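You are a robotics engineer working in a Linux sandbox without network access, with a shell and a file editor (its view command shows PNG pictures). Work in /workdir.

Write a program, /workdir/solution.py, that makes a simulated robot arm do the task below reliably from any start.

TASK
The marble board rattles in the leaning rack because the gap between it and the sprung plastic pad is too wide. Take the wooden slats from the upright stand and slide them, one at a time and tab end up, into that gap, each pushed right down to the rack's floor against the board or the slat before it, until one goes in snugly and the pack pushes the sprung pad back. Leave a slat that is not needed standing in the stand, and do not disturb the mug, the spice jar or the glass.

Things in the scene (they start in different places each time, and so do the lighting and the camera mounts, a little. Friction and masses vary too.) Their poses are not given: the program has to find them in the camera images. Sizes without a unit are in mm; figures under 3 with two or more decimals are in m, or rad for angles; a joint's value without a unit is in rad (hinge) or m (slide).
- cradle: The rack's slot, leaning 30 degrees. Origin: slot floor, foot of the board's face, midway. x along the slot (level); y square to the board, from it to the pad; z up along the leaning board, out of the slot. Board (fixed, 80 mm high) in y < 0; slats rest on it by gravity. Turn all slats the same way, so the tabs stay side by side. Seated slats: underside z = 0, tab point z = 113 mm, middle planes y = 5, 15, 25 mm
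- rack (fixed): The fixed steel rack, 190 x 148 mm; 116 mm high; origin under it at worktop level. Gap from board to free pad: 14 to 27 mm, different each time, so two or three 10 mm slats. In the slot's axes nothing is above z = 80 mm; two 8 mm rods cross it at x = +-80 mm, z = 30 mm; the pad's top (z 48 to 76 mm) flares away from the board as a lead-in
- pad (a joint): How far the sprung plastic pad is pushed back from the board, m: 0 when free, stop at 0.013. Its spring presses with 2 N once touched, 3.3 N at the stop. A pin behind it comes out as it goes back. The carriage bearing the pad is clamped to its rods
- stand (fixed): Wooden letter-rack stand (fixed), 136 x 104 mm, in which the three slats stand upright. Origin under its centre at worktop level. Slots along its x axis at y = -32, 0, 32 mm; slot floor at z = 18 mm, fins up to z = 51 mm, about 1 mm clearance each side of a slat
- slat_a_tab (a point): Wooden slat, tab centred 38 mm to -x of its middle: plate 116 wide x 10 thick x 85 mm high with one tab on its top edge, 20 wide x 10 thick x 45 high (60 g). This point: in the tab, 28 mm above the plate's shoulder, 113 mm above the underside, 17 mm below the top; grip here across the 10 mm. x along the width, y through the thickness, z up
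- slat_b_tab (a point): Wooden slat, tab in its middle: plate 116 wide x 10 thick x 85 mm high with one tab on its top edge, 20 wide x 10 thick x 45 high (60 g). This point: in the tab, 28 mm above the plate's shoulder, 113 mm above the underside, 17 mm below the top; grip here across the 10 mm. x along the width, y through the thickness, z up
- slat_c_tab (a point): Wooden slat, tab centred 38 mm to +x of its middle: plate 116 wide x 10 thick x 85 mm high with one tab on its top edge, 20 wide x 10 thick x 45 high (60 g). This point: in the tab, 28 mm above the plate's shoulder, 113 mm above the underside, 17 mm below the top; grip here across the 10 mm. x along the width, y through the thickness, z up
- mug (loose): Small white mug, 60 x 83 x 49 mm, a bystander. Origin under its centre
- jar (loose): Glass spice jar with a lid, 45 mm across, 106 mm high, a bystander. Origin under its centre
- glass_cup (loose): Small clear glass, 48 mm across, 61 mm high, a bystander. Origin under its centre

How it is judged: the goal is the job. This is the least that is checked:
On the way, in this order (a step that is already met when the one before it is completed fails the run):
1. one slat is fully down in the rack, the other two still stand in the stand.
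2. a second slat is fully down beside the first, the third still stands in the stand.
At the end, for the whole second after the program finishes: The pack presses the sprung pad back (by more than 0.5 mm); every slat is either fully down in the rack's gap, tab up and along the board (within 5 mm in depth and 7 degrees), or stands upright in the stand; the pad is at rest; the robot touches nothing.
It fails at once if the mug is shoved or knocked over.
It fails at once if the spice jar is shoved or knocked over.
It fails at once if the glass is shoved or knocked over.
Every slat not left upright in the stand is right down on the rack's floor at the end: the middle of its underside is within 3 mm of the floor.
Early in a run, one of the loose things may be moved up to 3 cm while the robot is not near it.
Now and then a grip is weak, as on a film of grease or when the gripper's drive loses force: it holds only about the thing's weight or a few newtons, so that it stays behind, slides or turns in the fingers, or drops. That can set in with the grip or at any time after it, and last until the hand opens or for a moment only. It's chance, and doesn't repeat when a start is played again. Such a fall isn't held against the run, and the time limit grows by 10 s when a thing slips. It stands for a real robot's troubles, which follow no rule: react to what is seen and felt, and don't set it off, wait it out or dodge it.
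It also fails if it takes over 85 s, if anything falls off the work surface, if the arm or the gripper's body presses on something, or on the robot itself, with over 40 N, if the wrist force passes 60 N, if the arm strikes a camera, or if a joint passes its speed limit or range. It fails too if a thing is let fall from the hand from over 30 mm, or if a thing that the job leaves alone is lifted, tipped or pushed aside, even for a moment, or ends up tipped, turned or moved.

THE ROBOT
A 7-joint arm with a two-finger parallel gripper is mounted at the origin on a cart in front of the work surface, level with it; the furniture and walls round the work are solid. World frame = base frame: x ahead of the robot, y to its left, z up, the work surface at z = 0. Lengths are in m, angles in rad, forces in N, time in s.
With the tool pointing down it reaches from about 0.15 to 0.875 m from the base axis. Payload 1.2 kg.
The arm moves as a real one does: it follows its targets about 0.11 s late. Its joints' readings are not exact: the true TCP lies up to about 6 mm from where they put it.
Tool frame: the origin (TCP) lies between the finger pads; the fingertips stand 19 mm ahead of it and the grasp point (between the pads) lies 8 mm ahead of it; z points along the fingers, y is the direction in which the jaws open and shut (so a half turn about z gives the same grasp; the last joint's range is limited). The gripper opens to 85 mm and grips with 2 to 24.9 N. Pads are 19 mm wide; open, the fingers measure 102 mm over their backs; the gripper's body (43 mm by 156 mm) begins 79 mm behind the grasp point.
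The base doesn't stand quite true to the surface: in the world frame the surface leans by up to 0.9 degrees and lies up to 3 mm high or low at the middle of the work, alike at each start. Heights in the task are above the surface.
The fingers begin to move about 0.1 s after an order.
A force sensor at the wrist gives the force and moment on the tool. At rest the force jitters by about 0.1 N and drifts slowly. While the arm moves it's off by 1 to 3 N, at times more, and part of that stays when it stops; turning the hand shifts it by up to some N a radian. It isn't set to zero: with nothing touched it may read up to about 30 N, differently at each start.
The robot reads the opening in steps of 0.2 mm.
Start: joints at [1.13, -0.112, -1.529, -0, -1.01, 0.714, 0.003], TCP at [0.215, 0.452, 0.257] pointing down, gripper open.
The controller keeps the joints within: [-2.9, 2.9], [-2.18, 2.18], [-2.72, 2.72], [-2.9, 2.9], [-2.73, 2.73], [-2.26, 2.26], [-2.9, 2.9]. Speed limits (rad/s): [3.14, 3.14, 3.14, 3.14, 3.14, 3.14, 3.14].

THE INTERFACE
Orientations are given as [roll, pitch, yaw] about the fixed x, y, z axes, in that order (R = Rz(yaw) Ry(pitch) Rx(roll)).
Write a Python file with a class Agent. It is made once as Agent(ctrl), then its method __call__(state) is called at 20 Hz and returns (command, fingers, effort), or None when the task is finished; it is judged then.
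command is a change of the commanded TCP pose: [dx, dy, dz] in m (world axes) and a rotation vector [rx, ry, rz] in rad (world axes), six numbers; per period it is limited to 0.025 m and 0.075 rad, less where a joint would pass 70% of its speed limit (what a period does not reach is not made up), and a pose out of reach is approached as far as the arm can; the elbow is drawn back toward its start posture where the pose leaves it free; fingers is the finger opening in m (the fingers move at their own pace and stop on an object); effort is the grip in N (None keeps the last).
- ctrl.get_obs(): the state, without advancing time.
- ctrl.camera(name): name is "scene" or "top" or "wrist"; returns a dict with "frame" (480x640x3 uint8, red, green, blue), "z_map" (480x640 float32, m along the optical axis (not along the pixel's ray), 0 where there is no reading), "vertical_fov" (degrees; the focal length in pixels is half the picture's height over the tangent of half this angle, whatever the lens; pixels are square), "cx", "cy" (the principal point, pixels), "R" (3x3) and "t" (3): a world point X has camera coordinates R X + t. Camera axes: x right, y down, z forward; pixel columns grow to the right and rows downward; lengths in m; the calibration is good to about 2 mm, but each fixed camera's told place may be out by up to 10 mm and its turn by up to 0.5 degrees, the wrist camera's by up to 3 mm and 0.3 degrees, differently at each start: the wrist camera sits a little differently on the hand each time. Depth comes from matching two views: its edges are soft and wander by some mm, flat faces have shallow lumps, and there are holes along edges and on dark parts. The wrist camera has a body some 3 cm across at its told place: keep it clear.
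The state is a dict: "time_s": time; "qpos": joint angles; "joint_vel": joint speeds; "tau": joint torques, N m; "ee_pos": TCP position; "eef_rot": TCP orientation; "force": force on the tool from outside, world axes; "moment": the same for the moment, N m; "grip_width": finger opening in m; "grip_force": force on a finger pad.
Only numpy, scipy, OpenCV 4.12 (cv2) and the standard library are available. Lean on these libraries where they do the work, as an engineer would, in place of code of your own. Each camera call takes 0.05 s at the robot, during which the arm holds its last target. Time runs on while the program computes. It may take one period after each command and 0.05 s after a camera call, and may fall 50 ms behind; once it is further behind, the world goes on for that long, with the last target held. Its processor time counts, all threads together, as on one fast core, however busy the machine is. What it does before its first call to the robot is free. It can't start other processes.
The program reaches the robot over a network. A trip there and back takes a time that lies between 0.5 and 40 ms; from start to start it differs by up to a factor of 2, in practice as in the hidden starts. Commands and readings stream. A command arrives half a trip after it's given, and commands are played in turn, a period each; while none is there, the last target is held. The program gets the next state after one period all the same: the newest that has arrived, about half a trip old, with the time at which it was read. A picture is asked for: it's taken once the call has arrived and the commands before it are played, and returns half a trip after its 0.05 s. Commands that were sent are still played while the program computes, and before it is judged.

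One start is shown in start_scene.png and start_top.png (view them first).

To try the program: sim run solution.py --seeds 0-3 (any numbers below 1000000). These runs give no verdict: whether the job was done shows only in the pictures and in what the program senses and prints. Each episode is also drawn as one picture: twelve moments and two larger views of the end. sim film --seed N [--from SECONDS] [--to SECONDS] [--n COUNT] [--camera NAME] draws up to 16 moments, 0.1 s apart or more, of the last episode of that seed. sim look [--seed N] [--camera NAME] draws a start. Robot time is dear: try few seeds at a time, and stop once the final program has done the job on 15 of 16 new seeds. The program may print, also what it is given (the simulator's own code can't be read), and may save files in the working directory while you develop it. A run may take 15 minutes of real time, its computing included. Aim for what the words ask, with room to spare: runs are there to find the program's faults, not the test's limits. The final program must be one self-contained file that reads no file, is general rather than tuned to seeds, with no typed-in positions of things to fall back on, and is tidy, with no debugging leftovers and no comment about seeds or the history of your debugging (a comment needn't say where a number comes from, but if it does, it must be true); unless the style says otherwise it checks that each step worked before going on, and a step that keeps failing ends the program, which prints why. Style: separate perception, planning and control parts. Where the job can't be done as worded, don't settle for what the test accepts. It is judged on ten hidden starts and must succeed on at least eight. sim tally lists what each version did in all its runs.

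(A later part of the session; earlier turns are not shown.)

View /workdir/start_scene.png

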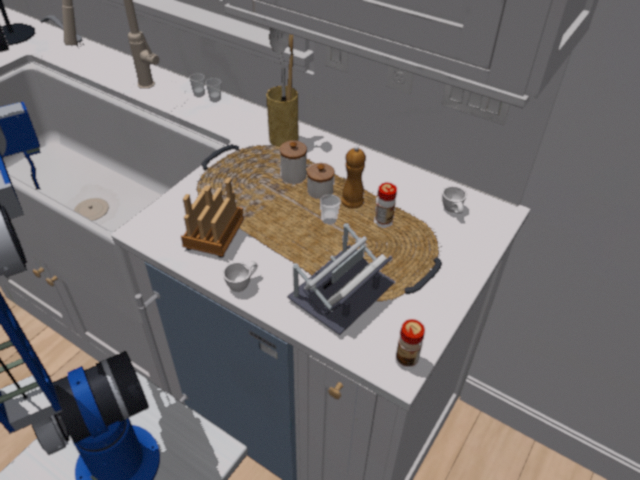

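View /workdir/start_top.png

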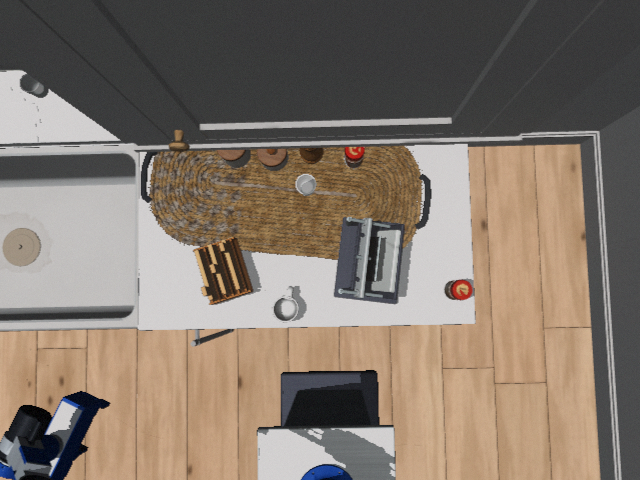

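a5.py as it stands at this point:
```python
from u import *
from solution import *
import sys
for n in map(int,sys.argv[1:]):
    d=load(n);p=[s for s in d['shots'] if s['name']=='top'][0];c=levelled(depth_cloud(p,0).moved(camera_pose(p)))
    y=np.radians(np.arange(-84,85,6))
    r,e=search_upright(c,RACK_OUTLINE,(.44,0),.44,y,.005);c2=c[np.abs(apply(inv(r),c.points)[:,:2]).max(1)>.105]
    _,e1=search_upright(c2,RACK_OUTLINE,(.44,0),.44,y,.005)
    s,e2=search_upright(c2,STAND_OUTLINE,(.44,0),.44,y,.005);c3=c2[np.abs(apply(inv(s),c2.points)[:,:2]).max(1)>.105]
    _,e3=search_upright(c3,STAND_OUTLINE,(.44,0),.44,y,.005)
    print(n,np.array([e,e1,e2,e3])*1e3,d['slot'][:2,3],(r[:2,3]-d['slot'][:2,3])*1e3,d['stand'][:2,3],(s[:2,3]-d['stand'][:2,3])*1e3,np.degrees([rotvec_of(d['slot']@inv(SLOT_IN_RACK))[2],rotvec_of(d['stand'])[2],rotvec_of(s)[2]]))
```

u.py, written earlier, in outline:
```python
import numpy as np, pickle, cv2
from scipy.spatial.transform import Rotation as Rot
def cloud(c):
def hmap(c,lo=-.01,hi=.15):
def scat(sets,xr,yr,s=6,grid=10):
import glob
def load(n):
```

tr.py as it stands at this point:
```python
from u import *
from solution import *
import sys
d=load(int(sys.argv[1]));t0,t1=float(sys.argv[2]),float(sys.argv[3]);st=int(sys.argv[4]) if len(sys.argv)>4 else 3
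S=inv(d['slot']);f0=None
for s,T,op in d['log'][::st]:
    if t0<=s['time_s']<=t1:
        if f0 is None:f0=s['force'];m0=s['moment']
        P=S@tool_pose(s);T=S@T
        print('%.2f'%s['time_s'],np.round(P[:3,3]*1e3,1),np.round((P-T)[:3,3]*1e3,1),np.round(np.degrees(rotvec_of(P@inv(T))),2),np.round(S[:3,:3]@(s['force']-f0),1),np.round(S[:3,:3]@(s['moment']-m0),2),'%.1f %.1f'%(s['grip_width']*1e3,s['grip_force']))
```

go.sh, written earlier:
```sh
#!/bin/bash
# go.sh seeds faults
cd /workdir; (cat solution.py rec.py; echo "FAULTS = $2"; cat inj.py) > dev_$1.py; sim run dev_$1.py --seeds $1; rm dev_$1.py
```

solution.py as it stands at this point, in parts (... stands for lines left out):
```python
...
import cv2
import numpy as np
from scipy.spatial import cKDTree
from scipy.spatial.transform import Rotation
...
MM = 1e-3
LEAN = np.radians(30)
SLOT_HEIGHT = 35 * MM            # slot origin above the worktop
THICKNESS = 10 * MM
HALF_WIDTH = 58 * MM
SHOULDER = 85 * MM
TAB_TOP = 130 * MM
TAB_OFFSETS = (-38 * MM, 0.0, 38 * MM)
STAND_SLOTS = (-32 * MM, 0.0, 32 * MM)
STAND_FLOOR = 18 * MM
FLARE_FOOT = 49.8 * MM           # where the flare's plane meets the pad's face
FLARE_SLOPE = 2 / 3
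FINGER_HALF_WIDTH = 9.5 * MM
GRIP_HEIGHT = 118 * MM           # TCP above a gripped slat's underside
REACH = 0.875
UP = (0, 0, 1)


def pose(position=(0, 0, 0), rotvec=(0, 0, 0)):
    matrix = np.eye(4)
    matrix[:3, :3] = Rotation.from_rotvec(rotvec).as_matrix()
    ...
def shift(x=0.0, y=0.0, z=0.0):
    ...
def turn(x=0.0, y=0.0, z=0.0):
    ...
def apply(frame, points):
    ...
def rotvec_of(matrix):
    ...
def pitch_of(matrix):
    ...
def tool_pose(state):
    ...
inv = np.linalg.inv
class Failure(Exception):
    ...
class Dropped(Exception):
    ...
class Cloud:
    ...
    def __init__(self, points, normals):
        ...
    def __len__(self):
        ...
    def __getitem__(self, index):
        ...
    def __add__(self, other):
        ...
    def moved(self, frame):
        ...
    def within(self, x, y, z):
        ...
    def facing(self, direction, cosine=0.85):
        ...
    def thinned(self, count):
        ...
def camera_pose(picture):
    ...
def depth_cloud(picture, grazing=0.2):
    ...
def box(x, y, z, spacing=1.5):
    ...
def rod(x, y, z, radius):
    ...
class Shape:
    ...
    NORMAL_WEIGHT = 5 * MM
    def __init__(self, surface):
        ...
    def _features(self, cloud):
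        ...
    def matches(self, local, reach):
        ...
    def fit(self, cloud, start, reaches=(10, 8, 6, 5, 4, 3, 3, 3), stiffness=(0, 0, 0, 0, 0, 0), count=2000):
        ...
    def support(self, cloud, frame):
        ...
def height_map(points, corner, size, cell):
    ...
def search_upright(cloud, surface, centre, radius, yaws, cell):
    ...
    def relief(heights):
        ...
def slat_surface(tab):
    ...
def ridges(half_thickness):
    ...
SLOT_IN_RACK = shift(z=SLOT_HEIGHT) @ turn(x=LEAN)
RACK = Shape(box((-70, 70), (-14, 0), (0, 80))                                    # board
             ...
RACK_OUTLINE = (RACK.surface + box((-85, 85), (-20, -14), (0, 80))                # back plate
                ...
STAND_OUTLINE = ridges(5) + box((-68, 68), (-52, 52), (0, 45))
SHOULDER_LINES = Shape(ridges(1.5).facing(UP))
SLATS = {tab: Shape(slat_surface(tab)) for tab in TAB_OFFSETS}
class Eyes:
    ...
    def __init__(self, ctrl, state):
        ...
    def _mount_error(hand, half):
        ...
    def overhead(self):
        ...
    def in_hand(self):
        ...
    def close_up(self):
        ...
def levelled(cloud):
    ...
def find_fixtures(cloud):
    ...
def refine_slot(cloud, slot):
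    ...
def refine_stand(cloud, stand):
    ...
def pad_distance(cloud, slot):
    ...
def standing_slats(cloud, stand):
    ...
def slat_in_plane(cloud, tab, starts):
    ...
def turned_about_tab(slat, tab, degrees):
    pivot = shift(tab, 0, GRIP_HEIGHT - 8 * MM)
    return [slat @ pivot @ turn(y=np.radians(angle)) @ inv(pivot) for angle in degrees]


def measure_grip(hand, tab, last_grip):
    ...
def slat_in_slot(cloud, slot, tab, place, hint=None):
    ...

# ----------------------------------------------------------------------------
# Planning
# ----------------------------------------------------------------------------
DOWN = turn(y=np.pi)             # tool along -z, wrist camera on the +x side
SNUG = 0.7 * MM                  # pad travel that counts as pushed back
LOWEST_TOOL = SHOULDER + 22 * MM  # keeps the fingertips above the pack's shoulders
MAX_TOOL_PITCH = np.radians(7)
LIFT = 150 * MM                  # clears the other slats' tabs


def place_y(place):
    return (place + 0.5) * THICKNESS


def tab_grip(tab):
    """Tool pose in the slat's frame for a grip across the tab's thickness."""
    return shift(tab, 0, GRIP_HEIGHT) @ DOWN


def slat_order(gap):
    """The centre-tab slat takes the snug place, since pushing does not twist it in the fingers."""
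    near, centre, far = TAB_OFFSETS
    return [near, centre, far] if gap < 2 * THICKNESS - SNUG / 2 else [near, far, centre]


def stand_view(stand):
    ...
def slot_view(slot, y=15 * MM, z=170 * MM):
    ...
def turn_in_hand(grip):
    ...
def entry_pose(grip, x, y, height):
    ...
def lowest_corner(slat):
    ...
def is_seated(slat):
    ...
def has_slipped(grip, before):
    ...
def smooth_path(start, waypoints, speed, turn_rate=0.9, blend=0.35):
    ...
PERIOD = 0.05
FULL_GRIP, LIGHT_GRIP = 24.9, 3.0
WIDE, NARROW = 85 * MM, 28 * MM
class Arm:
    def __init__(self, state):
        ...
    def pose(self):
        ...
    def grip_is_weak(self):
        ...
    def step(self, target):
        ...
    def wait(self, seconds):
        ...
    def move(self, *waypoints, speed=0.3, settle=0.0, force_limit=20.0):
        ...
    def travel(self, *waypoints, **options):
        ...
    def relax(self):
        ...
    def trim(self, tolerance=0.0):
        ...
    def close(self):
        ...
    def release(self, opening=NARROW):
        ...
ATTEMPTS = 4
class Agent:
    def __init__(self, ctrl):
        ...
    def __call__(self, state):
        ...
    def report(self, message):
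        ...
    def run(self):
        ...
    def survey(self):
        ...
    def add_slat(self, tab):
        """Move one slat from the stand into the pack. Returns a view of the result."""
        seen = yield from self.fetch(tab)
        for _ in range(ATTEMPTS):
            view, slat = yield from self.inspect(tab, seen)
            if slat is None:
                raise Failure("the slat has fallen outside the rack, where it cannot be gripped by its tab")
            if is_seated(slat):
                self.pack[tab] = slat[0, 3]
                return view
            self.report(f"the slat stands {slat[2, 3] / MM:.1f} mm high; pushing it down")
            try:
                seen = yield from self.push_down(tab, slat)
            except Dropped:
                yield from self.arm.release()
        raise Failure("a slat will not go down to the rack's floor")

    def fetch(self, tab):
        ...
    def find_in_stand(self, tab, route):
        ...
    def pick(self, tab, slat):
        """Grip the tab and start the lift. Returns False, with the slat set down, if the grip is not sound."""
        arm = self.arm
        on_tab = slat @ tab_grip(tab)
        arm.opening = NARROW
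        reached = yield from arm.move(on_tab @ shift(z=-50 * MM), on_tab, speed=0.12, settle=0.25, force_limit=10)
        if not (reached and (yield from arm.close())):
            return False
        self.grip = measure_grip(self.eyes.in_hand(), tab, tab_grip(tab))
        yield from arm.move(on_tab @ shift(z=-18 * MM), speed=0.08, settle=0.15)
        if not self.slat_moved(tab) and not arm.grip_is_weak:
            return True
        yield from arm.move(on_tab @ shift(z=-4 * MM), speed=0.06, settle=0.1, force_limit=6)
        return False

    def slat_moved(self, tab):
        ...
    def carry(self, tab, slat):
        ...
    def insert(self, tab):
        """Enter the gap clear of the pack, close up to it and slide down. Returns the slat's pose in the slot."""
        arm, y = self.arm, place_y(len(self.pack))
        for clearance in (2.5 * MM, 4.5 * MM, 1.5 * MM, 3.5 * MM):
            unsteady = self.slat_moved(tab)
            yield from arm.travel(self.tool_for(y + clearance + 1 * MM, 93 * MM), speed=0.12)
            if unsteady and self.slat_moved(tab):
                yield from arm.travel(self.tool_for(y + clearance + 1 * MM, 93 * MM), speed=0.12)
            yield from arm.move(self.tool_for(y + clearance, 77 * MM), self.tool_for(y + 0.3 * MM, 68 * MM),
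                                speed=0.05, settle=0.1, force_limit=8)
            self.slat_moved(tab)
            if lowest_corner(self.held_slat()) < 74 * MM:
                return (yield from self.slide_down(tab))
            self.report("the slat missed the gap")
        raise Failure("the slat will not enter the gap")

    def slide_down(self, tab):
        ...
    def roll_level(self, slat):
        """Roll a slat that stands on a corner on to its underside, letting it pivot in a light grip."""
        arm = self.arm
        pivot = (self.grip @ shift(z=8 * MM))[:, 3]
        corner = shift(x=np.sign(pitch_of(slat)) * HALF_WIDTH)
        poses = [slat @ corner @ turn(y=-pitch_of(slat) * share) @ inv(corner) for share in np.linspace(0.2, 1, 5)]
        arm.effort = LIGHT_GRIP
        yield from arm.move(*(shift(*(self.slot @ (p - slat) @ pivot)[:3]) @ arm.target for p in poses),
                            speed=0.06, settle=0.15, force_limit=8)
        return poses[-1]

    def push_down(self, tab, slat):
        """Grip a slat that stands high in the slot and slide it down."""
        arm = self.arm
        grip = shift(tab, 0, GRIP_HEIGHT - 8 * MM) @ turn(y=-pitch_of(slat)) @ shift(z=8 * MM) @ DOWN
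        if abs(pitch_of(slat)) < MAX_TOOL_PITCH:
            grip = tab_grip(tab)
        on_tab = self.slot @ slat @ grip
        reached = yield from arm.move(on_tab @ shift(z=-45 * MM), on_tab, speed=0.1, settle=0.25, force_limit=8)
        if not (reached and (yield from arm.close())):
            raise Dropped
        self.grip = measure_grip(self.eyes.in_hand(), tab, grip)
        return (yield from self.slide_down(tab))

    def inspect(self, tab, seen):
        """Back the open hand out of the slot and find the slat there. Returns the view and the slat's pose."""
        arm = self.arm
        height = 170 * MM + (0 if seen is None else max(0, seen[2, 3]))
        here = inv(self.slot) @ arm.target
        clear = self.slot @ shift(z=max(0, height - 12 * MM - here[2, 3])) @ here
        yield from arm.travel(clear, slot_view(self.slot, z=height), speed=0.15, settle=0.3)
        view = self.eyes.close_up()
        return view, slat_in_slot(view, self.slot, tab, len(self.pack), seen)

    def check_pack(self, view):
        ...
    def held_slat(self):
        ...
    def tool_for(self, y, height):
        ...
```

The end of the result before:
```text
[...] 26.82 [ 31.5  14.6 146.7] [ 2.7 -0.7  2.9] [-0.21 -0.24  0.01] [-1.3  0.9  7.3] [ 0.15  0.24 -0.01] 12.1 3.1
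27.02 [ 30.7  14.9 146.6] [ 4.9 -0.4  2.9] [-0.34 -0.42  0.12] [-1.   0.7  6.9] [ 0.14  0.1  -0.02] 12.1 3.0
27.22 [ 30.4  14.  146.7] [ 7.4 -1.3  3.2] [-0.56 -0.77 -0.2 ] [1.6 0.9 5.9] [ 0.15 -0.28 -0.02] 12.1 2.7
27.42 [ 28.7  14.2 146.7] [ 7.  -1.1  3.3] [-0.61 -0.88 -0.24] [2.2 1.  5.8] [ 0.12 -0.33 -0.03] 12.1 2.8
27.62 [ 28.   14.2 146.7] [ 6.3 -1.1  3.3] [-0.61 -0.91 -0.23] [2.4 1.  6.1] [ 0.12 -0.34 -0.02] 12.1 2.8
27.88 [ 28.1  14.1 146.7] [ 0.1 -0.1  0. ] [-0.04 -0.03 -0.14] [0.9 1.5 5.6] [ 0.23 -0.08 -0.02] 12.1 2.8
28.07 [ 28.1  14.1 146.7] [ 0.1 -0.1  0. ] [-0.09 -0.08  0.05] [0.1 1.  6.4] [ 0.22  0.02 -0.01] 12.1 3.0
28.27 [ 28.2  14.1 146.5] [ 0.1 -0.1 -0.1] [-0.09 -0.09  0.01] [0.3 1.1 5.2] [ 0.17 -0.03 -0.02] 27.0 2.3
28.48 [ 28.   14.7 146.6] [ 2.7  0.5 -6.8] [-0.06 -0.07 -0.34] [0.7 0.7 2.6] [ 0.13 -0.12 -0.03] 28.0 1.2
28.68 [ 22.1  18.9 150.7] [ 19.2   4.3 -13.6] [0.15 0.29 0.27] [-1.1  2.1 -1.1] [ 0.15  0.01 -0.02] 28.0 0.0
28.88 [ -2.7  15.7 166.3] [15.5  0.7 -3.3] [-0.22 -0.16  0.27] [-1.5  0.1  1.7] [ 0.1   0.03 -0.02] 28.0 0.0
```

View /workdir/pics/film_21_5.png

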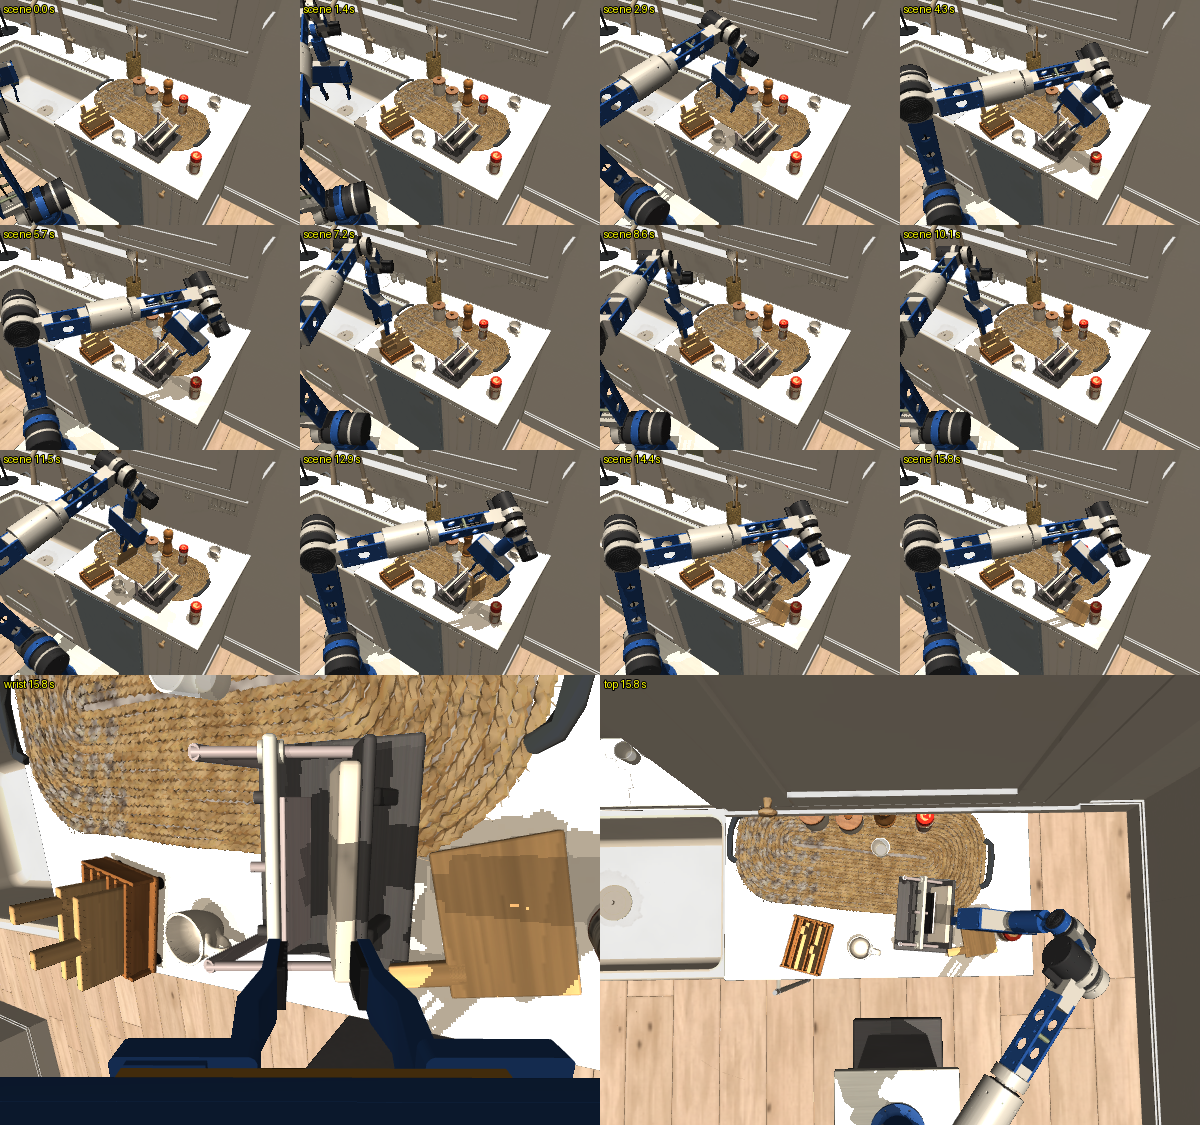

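```bash
cd /workdir; python3 - <<'E'
s=open('solution.py').read()
def rep(a,b):
    global s
    assert s.count(a)==1,(a,s.count(a))
    s=s.replace(a,b)
rep('''            self.slat_moved(tab)
            pushed_back = self.grip[2, 3] < min(held_at - 2 * MM, GRIP_HEIGHT - 8 * MM)
            if not free or pushed_back:''','''            slid_home = self.slat_moved(tab) and lowest_corner(self.held_slat()) < 1 * MM
            pushed_back = self.grip[2, 3] < min(held_at - 2 * MM, GRIP_HEIGHT - 8 * MM)
            if not free or slid_home or pushed_back:''')
open('solution.py','w').write(s)
E
cat solution.py rec.py > dev.py; sim run dev.py --seeds 20-31 | grep -v drawn
```

```text
seed 20: ran (33.88 s, 0.78 s of it while the program computed)
  peaks (forces smoothed over 0.04 s; joint_speed as a share of its limit): {'wrist_N': 8.47, 'joint_speed': 0.38}
  printed:
      4.7 s: the gap is 15.3 mm
     18.3 s: slat 1 is seated; the pad is 0.1 mm back
     32.3 s: slat 2 is seated; the pad is 4.8 mm back
     32.3 s: done
    saved r017_8852
    grip 0.0:0 8.3:25 17.1:0 22.2:25 31.1:0
seed 21: ran (49.73 s, 0.89 s of it while the program computed)
  peaks (forces smoothed over 0.04 s; joint_speed as a share of its limit): {'wrist_N': 11.7, 'joint_speed': 0.36}
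  printed:
      5.3 s: the gap is 27.1 mm
     19.4 s: slat 1 is seated; the pad is 0.1 mm back
     34.0 s: slat 2 is seated; the pad is 0.1 mm back
     48.0 s: slat 3 is seated; the pad is 3.5 mm back
     48.0 s: done
    saved r019_8854
    grip 0.0:0 9.2:25 18.2:2 18.2:0 23.7:25 32.5:2 32.6:0 37.9:25 46.7:2 46.8:1
seed 22: ran (35.02 s, 0.87 s of it while the program computed)
  peaks (forces smoothed over 0.04 s; joint_speed as a share of its limit): {'wrist_N': 8.55, 'joint_speed': 0.35}
  printed:
      4.9 s: the gap is 19.3 mm
     19.0 s: slat 1 is seated; the pad is 0.1 mm back
     33.4 s: slat 2 is seated; the pad is 1.2 mm back
     33.4 s: done
    saved r018_8850
    grip 0.0:0 8.8:25 17.8:1 23.1:25 32.2:1
seed 23: ran (51.22 s, 0.94 s of it while the program computed)
  peaks (forces smoothed over 0.04 s; joint_speed as a share of its limit): {'wrist_N': 7.26, 'joint_speed': 0.36}
  printed:
      5.3 s: the gap is 22.1 mm
     12.2 s: the slat moved in the fingers: held at 120 mm, turned 15 degrees
     17.7 s: the slat moved in the fingers: held at 120 mm, turned 12 degrees
     20.3 s: slat 1 is seated; the pad is -0.0 mm back
     35.1 s: slat 2 is seated; the pad is 0.0 mm back
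     49.5 s: slat 3 is seated; the pad is 7.6 mm back
     49.5 s: done
    saved r020_8857
    grip 0.0:0 9.1:25 18.0:3 19.0:25 19.1:0 24.5:25 33.6:0 39.2:25 48.2:0
seed 24: ran (35.3 s, 0.86 s of it while the program computed)
  peaks (forces smoothed over 0.04 s; joint_speed as a share of its limit): {'wrist_N': 9.01, 'joint_speed': 0.42}
  printed:
      5.3 s: the gap is 16.5 mm
     19.6 s: slat 1 is seated; the pad is 0.0 mm back
     33.7 s: slat 2 is seated; the pad is 3.5 mm back
     33.7 s: done
    saved r021_8850
    grip 0.0:0 9.3:25 18.4:0 23.6:25 32.4:0
seed 25: ran (34.52 s, 0.79 s of it while the program computed)
  peaks (forces smoothed over 0.04 s; joint_speed as a share of its limit): {'wrist_N': 9.06, 'joint_speed': 0.38}
  printed:
      4.8 s: the gap is 17.8 mm
     18.9 s: slat 1 is seated; the pad is 0.0 mm back
     28.5 s: the slat moved in the fingers: held at 116 mm, turned -1 degrees
     29.3 s: the slat moved in the fingers: held at 112 mm, turned -1 degrees
     32.9 s: slat 2 is seated; the pad is 2.1 mm back
     32.9 s: done
    saved r022_8850
    grip 0.0:0 8.7:25 17.6:0 22.8:25 31.6:0
seed 26: ran (35.33 s, 0.74 s of it while the program computed)
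  peaks (forces smoothed over 0.04 s; joint_speed as a share of its limit): {'wrist_N': 7.92, 'joint_speed': 0.44}
  printed:
      5.3 s: the gap is 18.7 mm
     19.7 s: slat 1 is seated; the pad is -0.2 mm back
     33.8 s: slat 2 is seated; the pad is 1.3 mm back
     33.8 s: done
    saved r023_8857
    grip 0.0:0 9.3:25 18.4:0 23.6:25 32.5:0
seed 27: ran (50.46 s, 0.92 s of it while the program computed)
  peaks (forces smoothed over 0.04 s; joint_speed as a share of its limit): {'wrist_N': 8.29, 'joint_speed': 0.37}
  printed:
      5.3 s: the gap is 24.4 mm
     19.7 s: slat 1 is seated; the pad is 0.0 mm back
     34.5 s: slat 2 is seated; the pad is 0.0 mm back
     48.8 s: slat 3 is seated; the pad is 5.7 mm back
     48.8 s: done
    saved r024_8854
    grip 0.0:0 9.3:25 18.5:0 24.0:25 33.0:0 38.6:25 47.5:0
seed 28: ran (48.3 s, 0.92 s of it while the program computed)
  peaks (forces smoothed over 0.04 s; joint_speed as a share of its limit): {'wrist_N': 10.2, 'joint_speed': 0.39}
  printed:
      4.7 s: the gap is 22.7 mm
     18.5 s: slat 1 is seated; the pad is 0.0 mm back
     32.8 s: slat 2 is seated; the pad is -0.1 mm back
     46.6 s: slat 3 is seated; the pad is 7.6 mm back
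     46.6 s: done
    saved r026_8855
    grip 0.0:0 8.4:25 17.2:0 22.5:25 31.3:0 36.5:25 45.3:2 45.4:0
seed 29: ran (34.09 s, 0.75 s of it while the program computed)
  peaks (forces smoothed over 0.04 s; joint_speed as a share of its limit): {'wrist_N': 9.54, 'joint_speed': 0.4}
  printed:
      4.9 s: the gap is 14.6 mm
     18.9 s: slat 1 is seated; the pad is -0.1 mm back
     32.5 s: slat 2 is seated; the pad is 5.6 mm back
     32.5 s: done
    saved r025_8847
    grip 0.0:0 8.7:25 17.6:0 22.7:25 31.3:0
seed 30: ran (54.34 s, 0.9 s of it while the program computed)
  peaks (forces smoothed over 0.04 s; joint_speed as a share of its limit): {'wrist_N': 7.96, 'joint_speed': 0.41}
  printed:
      5.3 s: the gap is 20.7 mm
     10.0 s: the slat moved in the fingers: held at 136 mm, turned -0 degrees
     10.7 s: the grip is not sound; gripping again
     23.7 s: slat 1 is seated; the pad is 0.0 mm back
     38.5 s: slat 2 is seated; the pad is -0.0 mm back
     52.7 s: slat 3 is seated; the pad is 9.5 mm back
     52.7 s: done
    saved r027_8851
    grip 0.0:0 9.2:25 9.4:8 9.4:2 10.9:0 13.4:25 22.5:0 28.0:25 37.0:0 42.6:25 51.4:0
seed 31: ran (39.53 s, 0.74 s of it while the program computed)
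  peaks (forces smoothed over 0.04 s; joint_speed as a share of its limit): {'wrist_N': 6.99, 'joint_speed': 0.4}
  printed:
      5.2 s: the gap is 14.5 mm
     19.3 s: slat 1 is seated; the pad is -0.0 mm back
     24.0 s: the slat moved in the fingers: held at 135 mm, turned -0 degrees
     24.7 s: the grip is not sound; gripping again
     32.5 s: the slat moved in the fingers: held at 121 mm, turned -0 degrees
     37.9 s: slat 2 is seated; the pad is 5.6 mm back
     37.9 s: done
    saved r028_8860
    grip 0.0:0 9.1:25 18.1:0 23.2:25 23.4:8 23.4:4 24.9:0 27.8:25 30.9:5 31.1:25 36.7:0
12 run
```

```bash
cd /workdir; python3 a5.py $(seq 5 28); cat > cab.py <<'E'


_Rec = Agent
class Agent(_Rec):
    def insert(s, tab):
        yield from s.arm.wait(0.3)
        s.ctrl.camera('top'); s.ctrl.camera('scene')
        return (yield from super().insert(tab))
    def carry(s, tab, slat):
        yield from s.arm.travel(slat @ shift(z=LIFT) @ tab_grip(tab), settle=.4)
        s.ctrl.camera('top'); s.ctrl.camera('scene')
        yield from super().carry(tab, slat)
    def survey(s):
        yield from super().survey()
        return 0.02
    def add_slat(s, tab):
        yield from super().add_slat(TAB_OFFSETS[2])
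        raise Failure('enough')
E
cat solution.py rec.py cab.py > dev.py; sim run dev.py --seeds 1
```

```text
5 [11.7467 34.1294 17.1853 45.7377] [ 0.5563 -0.1077] [-16.3012   2.6964] [0.5064 0.2258] [-11.4394   4.187 ] [ -9.2597 -11.2352 -12.    ]
6 [11.0197 33.6942 16.3175 47.6035] [ 0.5372 -0.0839] [-2.2072 -1.0825] [0.4889 0.2546] [-3.8809  0.4363] [-5.8955 11.8869 12.    ]
7 [12.0169 32.8783 16.2565 45.5237] [ 0.5314 -0.1204] [-6.4416  0.4051] [0.5258 0.2413] [-5.7727 -6.2794] [-2.792  -5.9669 -6.    ]
8 [10.6218 32.6989 15.7163 45.678 ] [ 0.5195 -0.0781] [-4.4755 -1.8588] [0.5189 0.226 ] [-3.8524 -6.0351] [ 6.5636 -4.4125 -6.    ]
9 [11.8508 34.2275 15.4059 45.8663] [ 0.5576 -0.1273] [-7.5746  2.3251] [0.5019 0.2122] [-6.8823  2.7657] [-7.8411 12.1601 12.    ]
10 [10.6534 33.4189 17.7334 45.4233] [ 0.5525 -0.1238] [2.5019 3.7991] [0.5118 0.2583] [3.1552 1.7043] [ 6.2891 14.255  12.    ]
11 [10.7928 34.469  17.2685 45.124 ] [ 0.5069 -0.1103] [-16.8608   0.2949] [0.4801 0.2573] [-15.0958  -2.3449] [-10.8247 -12.5544 -12.    ]
12 [12.7599 34.3383 16.3032 45.9784] [ 0.5148 -0.0806] [-4.7666  5.6212] [0.4929 0.2168] [-7.8671  8.1628] [ -7.234  -13.7101 -12.    ]
13 [13.0622 33.3469 16.482  46.7121] [ 0.5521 -0.0874] [2.8689 7.3543] [0.4796 0.2586] [0.4381 6.4088] [ -5.3099 -16.7996 -18.    ]
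14 [11.9991 32.7529 14.4994 45.6848] [ 0.5045 -0.1272] [-9.5134 -7.7629] [0.4803 0.2283] [-10.3021  -8.3443] [  2.059  -11.6495 -12.    ]
15 [12.0716 33.4589 14.9904 45.789 ] [ 0.5481 -0.0892] [-8.1056 -0.8089] [0.4757 0.2261] [-5.7336 -1.0573] [ -4.8388 -16.0849 -18.    ]
16 [13.3012 33.1215 16.769  44.6722] [ 0.5499 -0.1182] [-9.8791  8.2432] [0.5082 0.2364] [-13.2405   8.5804] [8.4297 7.8186 6.    ]
17 [13.8884 33.8727 15.8083 48.0318] [ 0.5161 -0.1124] [-11.0971 -12.6094] [0.4943 0.207 ] [ -9.3365 -12.002 ] [ 0.5682 17.1913 18.    ]
18 [13.0234 33.142  16.1485 48.1045] [ 0.5225 -0.1288] [-7.4563 -1.2393] [0.4964 0.2627] [-6.3739 -2.7133] [ 3.8356 12.4179 12.    ]
19 [12.1985 32.495  15.8033 47.138 ] [ 0.547  -0.1037] [ 2.9672 13.6589] [0.5083 0.2611] [1.6787 8.8555] [ -9.1674 -13.3151 -12.    ]
20 [12.3602 32.5297 16.5082 48.1847] [ 0.5408 -0.1021] [-5.7685 -2.8873] [0.5077 0.2533] [-2.6843 -8.2593] [ -8.7835  -8.9735 -12.    ]
21 [10.5721 32.8695 15.8631 48.2901] [ 0.5199 -0.1149] [-14.8983   9.8574] [0.5047 0.2381] [-19.6508  11.8717] [  0.4319 -14.1086 -12.    ]
22 [12.3037 34.6207 16.9785 48.0909] [ 0.5097 -0.1422] [-9.6537 -7.8215] [0.4735 0.2156] [-13.5115  -5.5689] [-2.8717 10.4442 12.    ]
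23 [11.5566 32.2892 17.0111 47.6548] [ 0.5281 -0.1271] [-18.103    7.0776] [0.5159 0.236 ] [-15.8972   4.0475] [  4.9343 -12.0797 -12.    ]
24 [12.3402 34.0203 16.9806 46.7337] [ 0.542 -0.122] [-1.9592 -3.0499] [0.5226 0.2495] [-2.6017 -4.4738] [ -3.8846 -10.1321 -12.    ]
25 [10.9925 34.6789 17.4266 46.9346] [ 0.5034 -0.11  ] [-8.3806  0.0297] [0.4806 0.2049] [-15.5579   0.1232] [-5.3006 -4.21   -6.    ]
26 [12.0578 34.1737 16.8353 48.0005] [ 0.5522 -0.0846] [-7.2495  9.571 ] [0.4786 0.2238] [-13.6159   6.2133] [-10.6931  15.7028  18.    ]
27 [10.4772 33.2812 16.6045 44.1842] [ 0.5145 -0.1134] [-14.52    -6.6191] [0.5165 0.2547] [-21.4815  -4.6722] [  2.1637 -13.3119 -12.    ]
28 [11.7657 34.098  16.639  46.7837] [ 0.5537 -0.1385] [6.2793 3.5381] [0.5128 0.2037] [2.1781 1.3395] [ -0.6089 -11.5548 -12.    ]
seed 1: ran (22.42 s, 0.57 s of it while the program computed)
  peaks (forces smoothed over 0.04 s; joint_speed as a share of its limit): {'wrist_N': 6.42, 'joint_speed': 0.44}
  printed:
      5.1 s: the gap is 16.9 mm
     21.0 s: stopped: enough
    saved r029_8851
    grip 0.0:0 9.4:25 19.5:0
seed 1 drawn, picture: /workdir/pics/film_34_1.png
1 run
```

```bash
cd /workdir; cat > a7.py <<'E'
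from u import *
from solution import *
d=load(29);sh=[s for s in d['shots'] if s['name']!='wrist']
W=[depth_cloud(p,.25).moved(camera_pose(p)).points for p in sh]
ims=[]
for ks in ((1,2),(3,4)):
    T=tool_pose(sh[ks[0]]['obs']);print(T[:3,3])
    S=[W[0]]+[W[k] for k in ks]
    S=[q[(q[:,2]>.2)&(q[:,2]<.75)]*1e3 for q in S]
    a=scat([q[:,[1,0]] for q in S],(-450,450),(400,800),1,50)
    y=T[1,3]*1e3
    b=scat([q[(q[:,1]>y-260)&(q[:,1]<y+120)][:,[0,2]] for q in S],(400,800),(300,700),1,50)
    L=[apply(inv(T),W[k])*1e3 for k in ks];L=[q[(abs(q[:,1])<130)&(abs(q[:,0])<100)] for q in L]
    c=scat([q[:,[0,2]]*[-1,-1] for q in L],(-150,150),(50,450),1,50)
    ims.append(np.hstack([a,b,c]))
cv2.imwrite('m.png',np.vstack(ims))
E
python3 a7.py
```

View /workdir/m.png

```text
[0.5208 0.227  0.2883]
[ 0.5785 -0.1572  0.2679]
```

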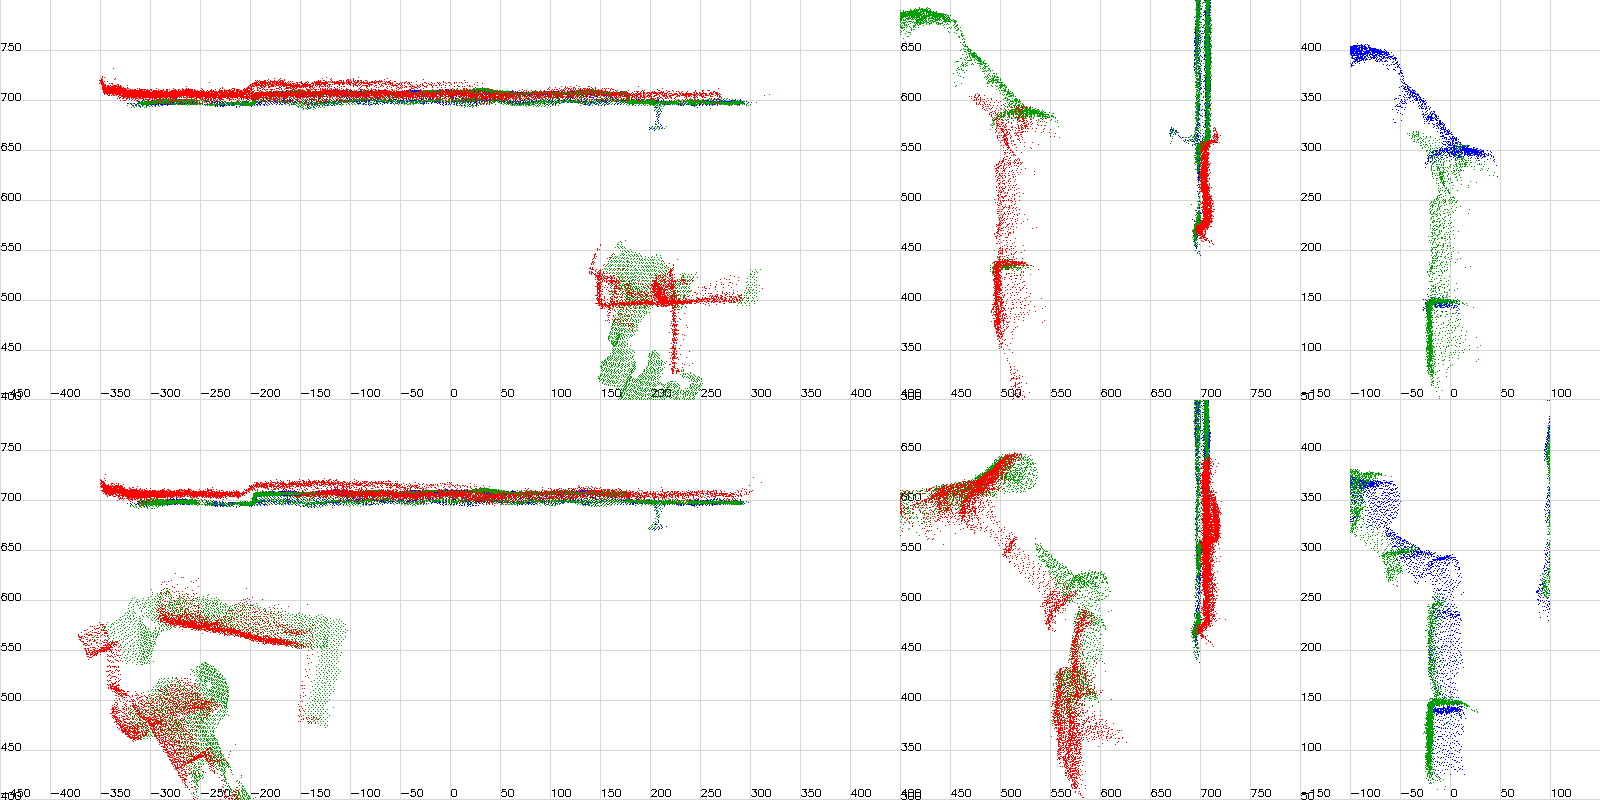

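```bash
cd /workdir; python3 - <<'E'
s=open('solution.py').read()
def rep(a,b):
    global s
    assert s.count(a)==1,(a,s.count(a))
    s=s.replace(a,b)
rep("MAX_TOOL_PITCH = np.radians(7)","MAX_TOOL_PITCH = np.radians(5)   # more would swing the wrist toward the wall cabinet")
rep('''            try:
                seen = yield from self.push_down(tab, slat)
            except Dropped:
                yield from self.arm.release()
''','''            seen = yield from self.push_down(tab, slat)
''')
a=s.index('    def push_down');b=s.index('    def inspect')
s=s[:a]+'''    def push_down(self, tab, slat):
        """Grip a slat that stands high in the slot and slide it down. Returns its last known pose."""
        arm = self.arm
        grip = upright_grip(tab, pitch_of(slat))
        on_tab = self.slot @ slat @ grip
        reached = yield from arm.move(on_tab @ shift(z=-45 * MM), on_tab, speed=0.1, settle=0.25, force_limit=8)
        try:
            if reached and (yield from arm.close()):
                self.grip = measure_grip(self.eyes.in_hand(), tab, grip)
                return (yield from self.slide_down(tab))
        except Dropped:
            self.report("the slat slipped out of the fingers")
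        yield from arm.release()
        return slat

'''+s[b:]
rep('''def slat_order(gap):''','''def upright_grip(tab, pitch):
    """A grip on a slat turned by `pitch` that leaves the tool within its pitch limit."""
    if abs(pitch) < MAX_TOOL_PITCH:
        return tab_grip(tab)
    return tab_grip(tab) @ shift(z=PAD_AHEAD) @ turn(y=-pitch) @ shift(z=-PAD_AHEAD)


def slat_order(gap):''')
rep("REACH = 0.875","PAD_AHEAD = 8 * MM               # grasp point ahead of the TCP\nREACH = 0.875")
rep("shift(tab, 0, GRIP_HEIGHT - 8 * MM)","shift(tab, 0, GRIP_HEIGHT - PAD_AHEAD)")
rep("(self.grip @ shift(z=8 * MM))","(self.grip @ shift(z=PAD_AHEAD))")
rep('''            unsteady = self.slat_moved(tab)
            yield from arm.travel(self.tool_for(y + clearance + 1 * MM, 93 * MM), speed=0.12)
            if unsteady and self.slat_moved(tab):
                yield from arm.travel(self.tool_for(y + clearance + 1 * MM, 93 * MM), speed=0.12)
''','''            over_gap = (y + clearance + 1 * MM, 93 * MM)
            slipping = self.slat_moved(tab)
            yield from arm.travel(self.tool_for(*over_gap), speed=0.12)
            if slipping and self.slat_moved(tab):
                yield from arm.travel(self.tool_for(*over_gap), speed=0.12)
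''')
open('solution.py','w').write(s)
E
python3 -c "
from solution import *
g=upright_grip(.038,.3);print(np.round(turn(y=.3)@g,3))"
./go.sh 2 "[]; SNUG=0.002; slat_order=lambda g:[-.038,0.,.038]" & ./go.sh 29 "[('carry',2,0.7,'shake',20)]; slat_order=lambda g:[0.,-.038,.038]"; wait
```

```text
[[-1.     0.     0.     0.069]
 [ 0.     1.     0.     0.   ]
 [-0.     0.    -1.     0.102]
 [ 0.     0.     0.     1.   ]]
seed 2: ran (50.22 s, 0.82 s of it while the program computed)
  peaks (forces smoothed over 0.04 s; joint_speed as a share of its limit): {'wrist_N': 7.83, 'joint_speed': 0.39}
  printed:
      5.4 s: the gap is 19.3 mm
     19.5 s: slat 1 is seated; the pad is 0.0 mm back
     33.7 s: slat 2 is seated; the pad is 0.7 mm back
     48.6 s: slat 3 is seated; the pad is 10.6 mm back
     48.6 s: done
    saved r030_8858
    grip 0.0:0 9.2:25 18.2:0 23.5:25 32.4:0 38.0:25 47.1:0
seed 2 drawn, picture: /workdir/pics/film_35_2.png
1 run
seed 29: ran (54.73 s, 0.52 s of it while the program computed)
  peaks (forces smoothed over 0.04 s; joint_speed as a share of its limit): {'wrist_N': 17.11, 'joint_speed': 0.4}
  printed:
      4.9 s: the gap is 14.7 mm
     18.7 s: slat 1 is seated; the pad is 0.0 mm back
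    inject shake 24.0
     25.5 s: the slat moved in the fingers: held at 119 mm, turned 25 degrees
     33.3 s: the slat stands 24.8 mm high; pushing it down
     38.2 s: the slat stands 23.6 mm high; pushing it down
     43.6 s: the slat stands 23.4 mm high; pushing it down
     49.1 s: the slat stands 23.3 mm high; pushing it down
     53.4 s: stopped: a slat will not go down to the rack's floor
    saved r031_8847
    grip 0.0:0 8.9:25 17.5:0 22.4:25 24.1:2 25.1:25 30.7:27 30.8:29 31.3:28 31.4:7 31.7:8 32.0:6 32.1:28 32.2:4 32.3:5 32.6:4 32.7:0 34.5:2 34.5:1 35.0:26 35.7:29 35.9:28 36.2:7 36.5:8 36.7:11 36.9:8 36.9:6 37.0:27 37.1:4 37.2:5 37.5:4 37.6:0 39.3:3 39.3:1 39.8:5 39.8:31 40.8:32 41.3:31 41.7:7 41.9:8 42.2:11 42.3:9 42.3:7 42.4:29 42.5:4 42.6:5 42.9:4 43.0:0 44.7:2 44.7:1 45.2:5 45.2:32 45.7:31 45.9:32 46.0:31 46.0:32 46.8:31 47.2:7 47.6:8 47.7:11 47.8:10 47.8:7 48.0:28 48.1:3 48.2:5 48.4:4 48.5:0 50.2:2 50.3:0 50.7:9 50.8:32 51.2:31 51.5:32 52.1:31 52.3:8 52.4:7 52.5:8 52.8:11 53.0:9 53.0:6 53.1:29 53.2:4 53.3:5
seed 29 drawn, picture: /workdir/pics/film_36_29.png
1 run
```

```bash
cd /workdir; python3 tr.py 31 28.5 33 3; python3 -c "
from u import *
d=load(31);sheet([s for s in d['shots'] if 28<s['obs']['time_s']<36],4,scale=.7)"
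```

View /workdir/m.png

```text
28.60 [ 15.7  14.9 194.1] [ 1.3 -0.4  5.3] [-0.12 -0.23 -0.11] [0. 0. 0.] [0. 0. 0.] 9.8 24.9
28.75 [ 13.1  15.1 187.5] [-1.1 -0.2  6. ] [ 0.02  0.22 -0.1 ] [-0.2 -1.2 -0.5] [-0.32  0.28  0.02] 9.8 24.9
28.90 [ 12.9  15.1 179.9] [-1.2 -0.2  4.6] [ 0.06  0.29 -0.08] [-1.9 -1.5 -0.7] [-0.35  0.35  0.02] 9.8 24.9
29.05 [ 13.1  15.1 174.4] [-0.9 -0.2  0.8] [ 0.03  0.22 -0.07] [-1.7 -1.9 -0.5] [-0.38  0.4   0.02] 9.8 24.9
29.26 [ 13.3  15.2 173.1] [-0.8 -0.1 -0.1] [ 0.01  0.16 -0.04] [-1.5 -2.5 -0.8] [-0.44  0.52  0.02] 9.8 24.9
29.41 [ 13.5  15.2 172.7] [-0.7 -0.1  4. ] [-0.    0.1  -0.03] [-1.6 -2.8 -0.9] [-0.44  0.57  0.01] 9.8 24.9
29.56 [ 14.6  15.3 168.4] [ 0.1 -0.   7.2] [-0.04 -0.06 -0.01] [-1.  -2.4 -0.9] [-0.42  0.43 -0.01] 9.8 24.9
29.71 [ 15.1  15.3 161.4] [0.3 0.  5.4] [-0.05 -0.07  0.01] [-0.9 -1.8 -1.4] [-0.47  0.35 -0.03] 9.8 24.9
29.86 [ 15.   15.4 156.3] [0.2 0.1 1.3] [-0.05 -0.03  0.01] [-1.  -2.4 -0.8] [-0.54  0.36 -0.02] 9.8 24.9
30.06 [ 15.   15.4 155.2] [0.2 0.1 0.7] [-0.06 -0.03  0.02] [-1.1 -2.7 -1.2] [-0.56  0.4  -0.02] 9.8 24.9
30.21 [ 15.   15.4 154.8] [0.4 0.1 2. ] [-0.05 -0.04  0.02] [-1.  -2.9 -0.4] [-0.56  0.41 -0.02] 9.8 24.9
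30.36 [ 14.9  15.4 152.8] [0.5 0.1 2.3] [-0.03 -0.03  0.02] [-0.5 -2.5 -0.4] [-0.58  0.36 -0.01] 9.8 24.9
30.51 [ 14.6  15.4 150.3] [0.3 0.1 2. ] [-0.01  0.01  0.02] [-0.7 -3.5 -0.6] [-0.6   0.35 -0.01] 9.8 24.9
30.66 [ 14.3  15.4 148.3] [0.3 0.1 2.1] [0.01 0.03 0.01] [-1.2 -2.5  1.9] [-0.58  0.44 -0.01] 9.8 27.0
30.81 [ 14.3  15.4 148.2] [0.4 0.1 2.9] [-0.04 -0.05  0.01] [-1.8 -1.8  6.7] [-0.44  0.68 -0.03] 9.8 28.6
30.96 [ 14.3  15.4 148.2] [-0.  0.  0.] [-0.02 -0.02  0.  ] [-1.9 -2.4  5. ] [-0.5   0.69 -0.02] 9.8 28.8
31.16 [ 14.3  15.4 148.2] [-0.  0.  0.] [0. 0. 0.] [-1.8 -2.6  4.4] [-0.52  0.65 -0.02] 9.8 28.6
31.31 [ 14.3  15.4 148.2] [0.1 0.  0. ] [-0. -0.  0.] [-1.8 -2.9  4.3] [-0.54  0.65 -0.03] 9.8 28.5
31.46 [ 14.3  15.5 148.2] [3.4 0.1 1.1] [-0.01 -0.02  0.04] [-1.4 -3.   3.1] [-0.5   0.52  0.01] 10.0 6.2
31.61 [ 14.   15.6 148.3] [11.1  0.2  3.7] [-0.18 -0.46  0.15] [ 0.6 -1.8  4.9] [-0.22  0.23 -0.01] 10.0 7.0
31.76 [ 11.3  15.7 148.3] [16.8  0.3  6.9] [-0.43 -1.22  0.34] [ 3.5 -0.8  8. ] [-0.15 -0.33 -0.01] 10.0 8.5
31.91 [  6.7  15.8 148.3] [-1.6  0.   0. ] [-0.06 -0.16  0.02] [ 4.8 -2.   9.5] [-0.21 -0.49 -0.  ] 10.0 9.3
32.06 [  5.6  15.9 148.4] [-2.7  0.1  0.1] [-0.07  0.14 -0.03] [-1.6 -3.1  4.3] [-0.55  0.63 -0.05] 10.0 6.3
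32.21 [  5.6  17.1 148.4] [-2.7  1.3  0.1] [ 0.11  0.18 -0.02] [-1.7 -0.9  5.8] [-0.22  0.59 -0.03] 12.7 4.0
32.36 [  5.6  23.5 148.5] [-2.7  7.7  0.3] [0.92 0.39 0.22] [-2.4  2.9  8.5] [ 0.5   0.82 -0.04] 26.5 5.1
32.51 [  5.6  24.2 148.6] [-1.7  8.4 -3.3] [0.94 0.36 0.28] [-2.3  3.2  7.2] [ 0.56  0.77 -0.05] 28.0 4.8
32.66 [  5.5  24.4 148.6] [  9.3   8.9 -13.8] [ 0.44 -0.1   0.69] [0.3 0.7 1.6] [0.23 0.32 0.  ] 28.0 2.3
32.81 [ -6.   18.2 156.3] [ 11.5   3.1 -12.7] [ 0.08 -0.24  0.54] [-1.  -2.3 -2.5] [-0.3   0.38  0.03] 28.0 0.0
32.96 [-17.8  14.  166.8] [ 2.2 -1.  -3.2] [ 0.04 -0.08  0.01] [-0.1 -1.7 -1.4] [-0.32  0.37  0.02] 28.0 0.0
```

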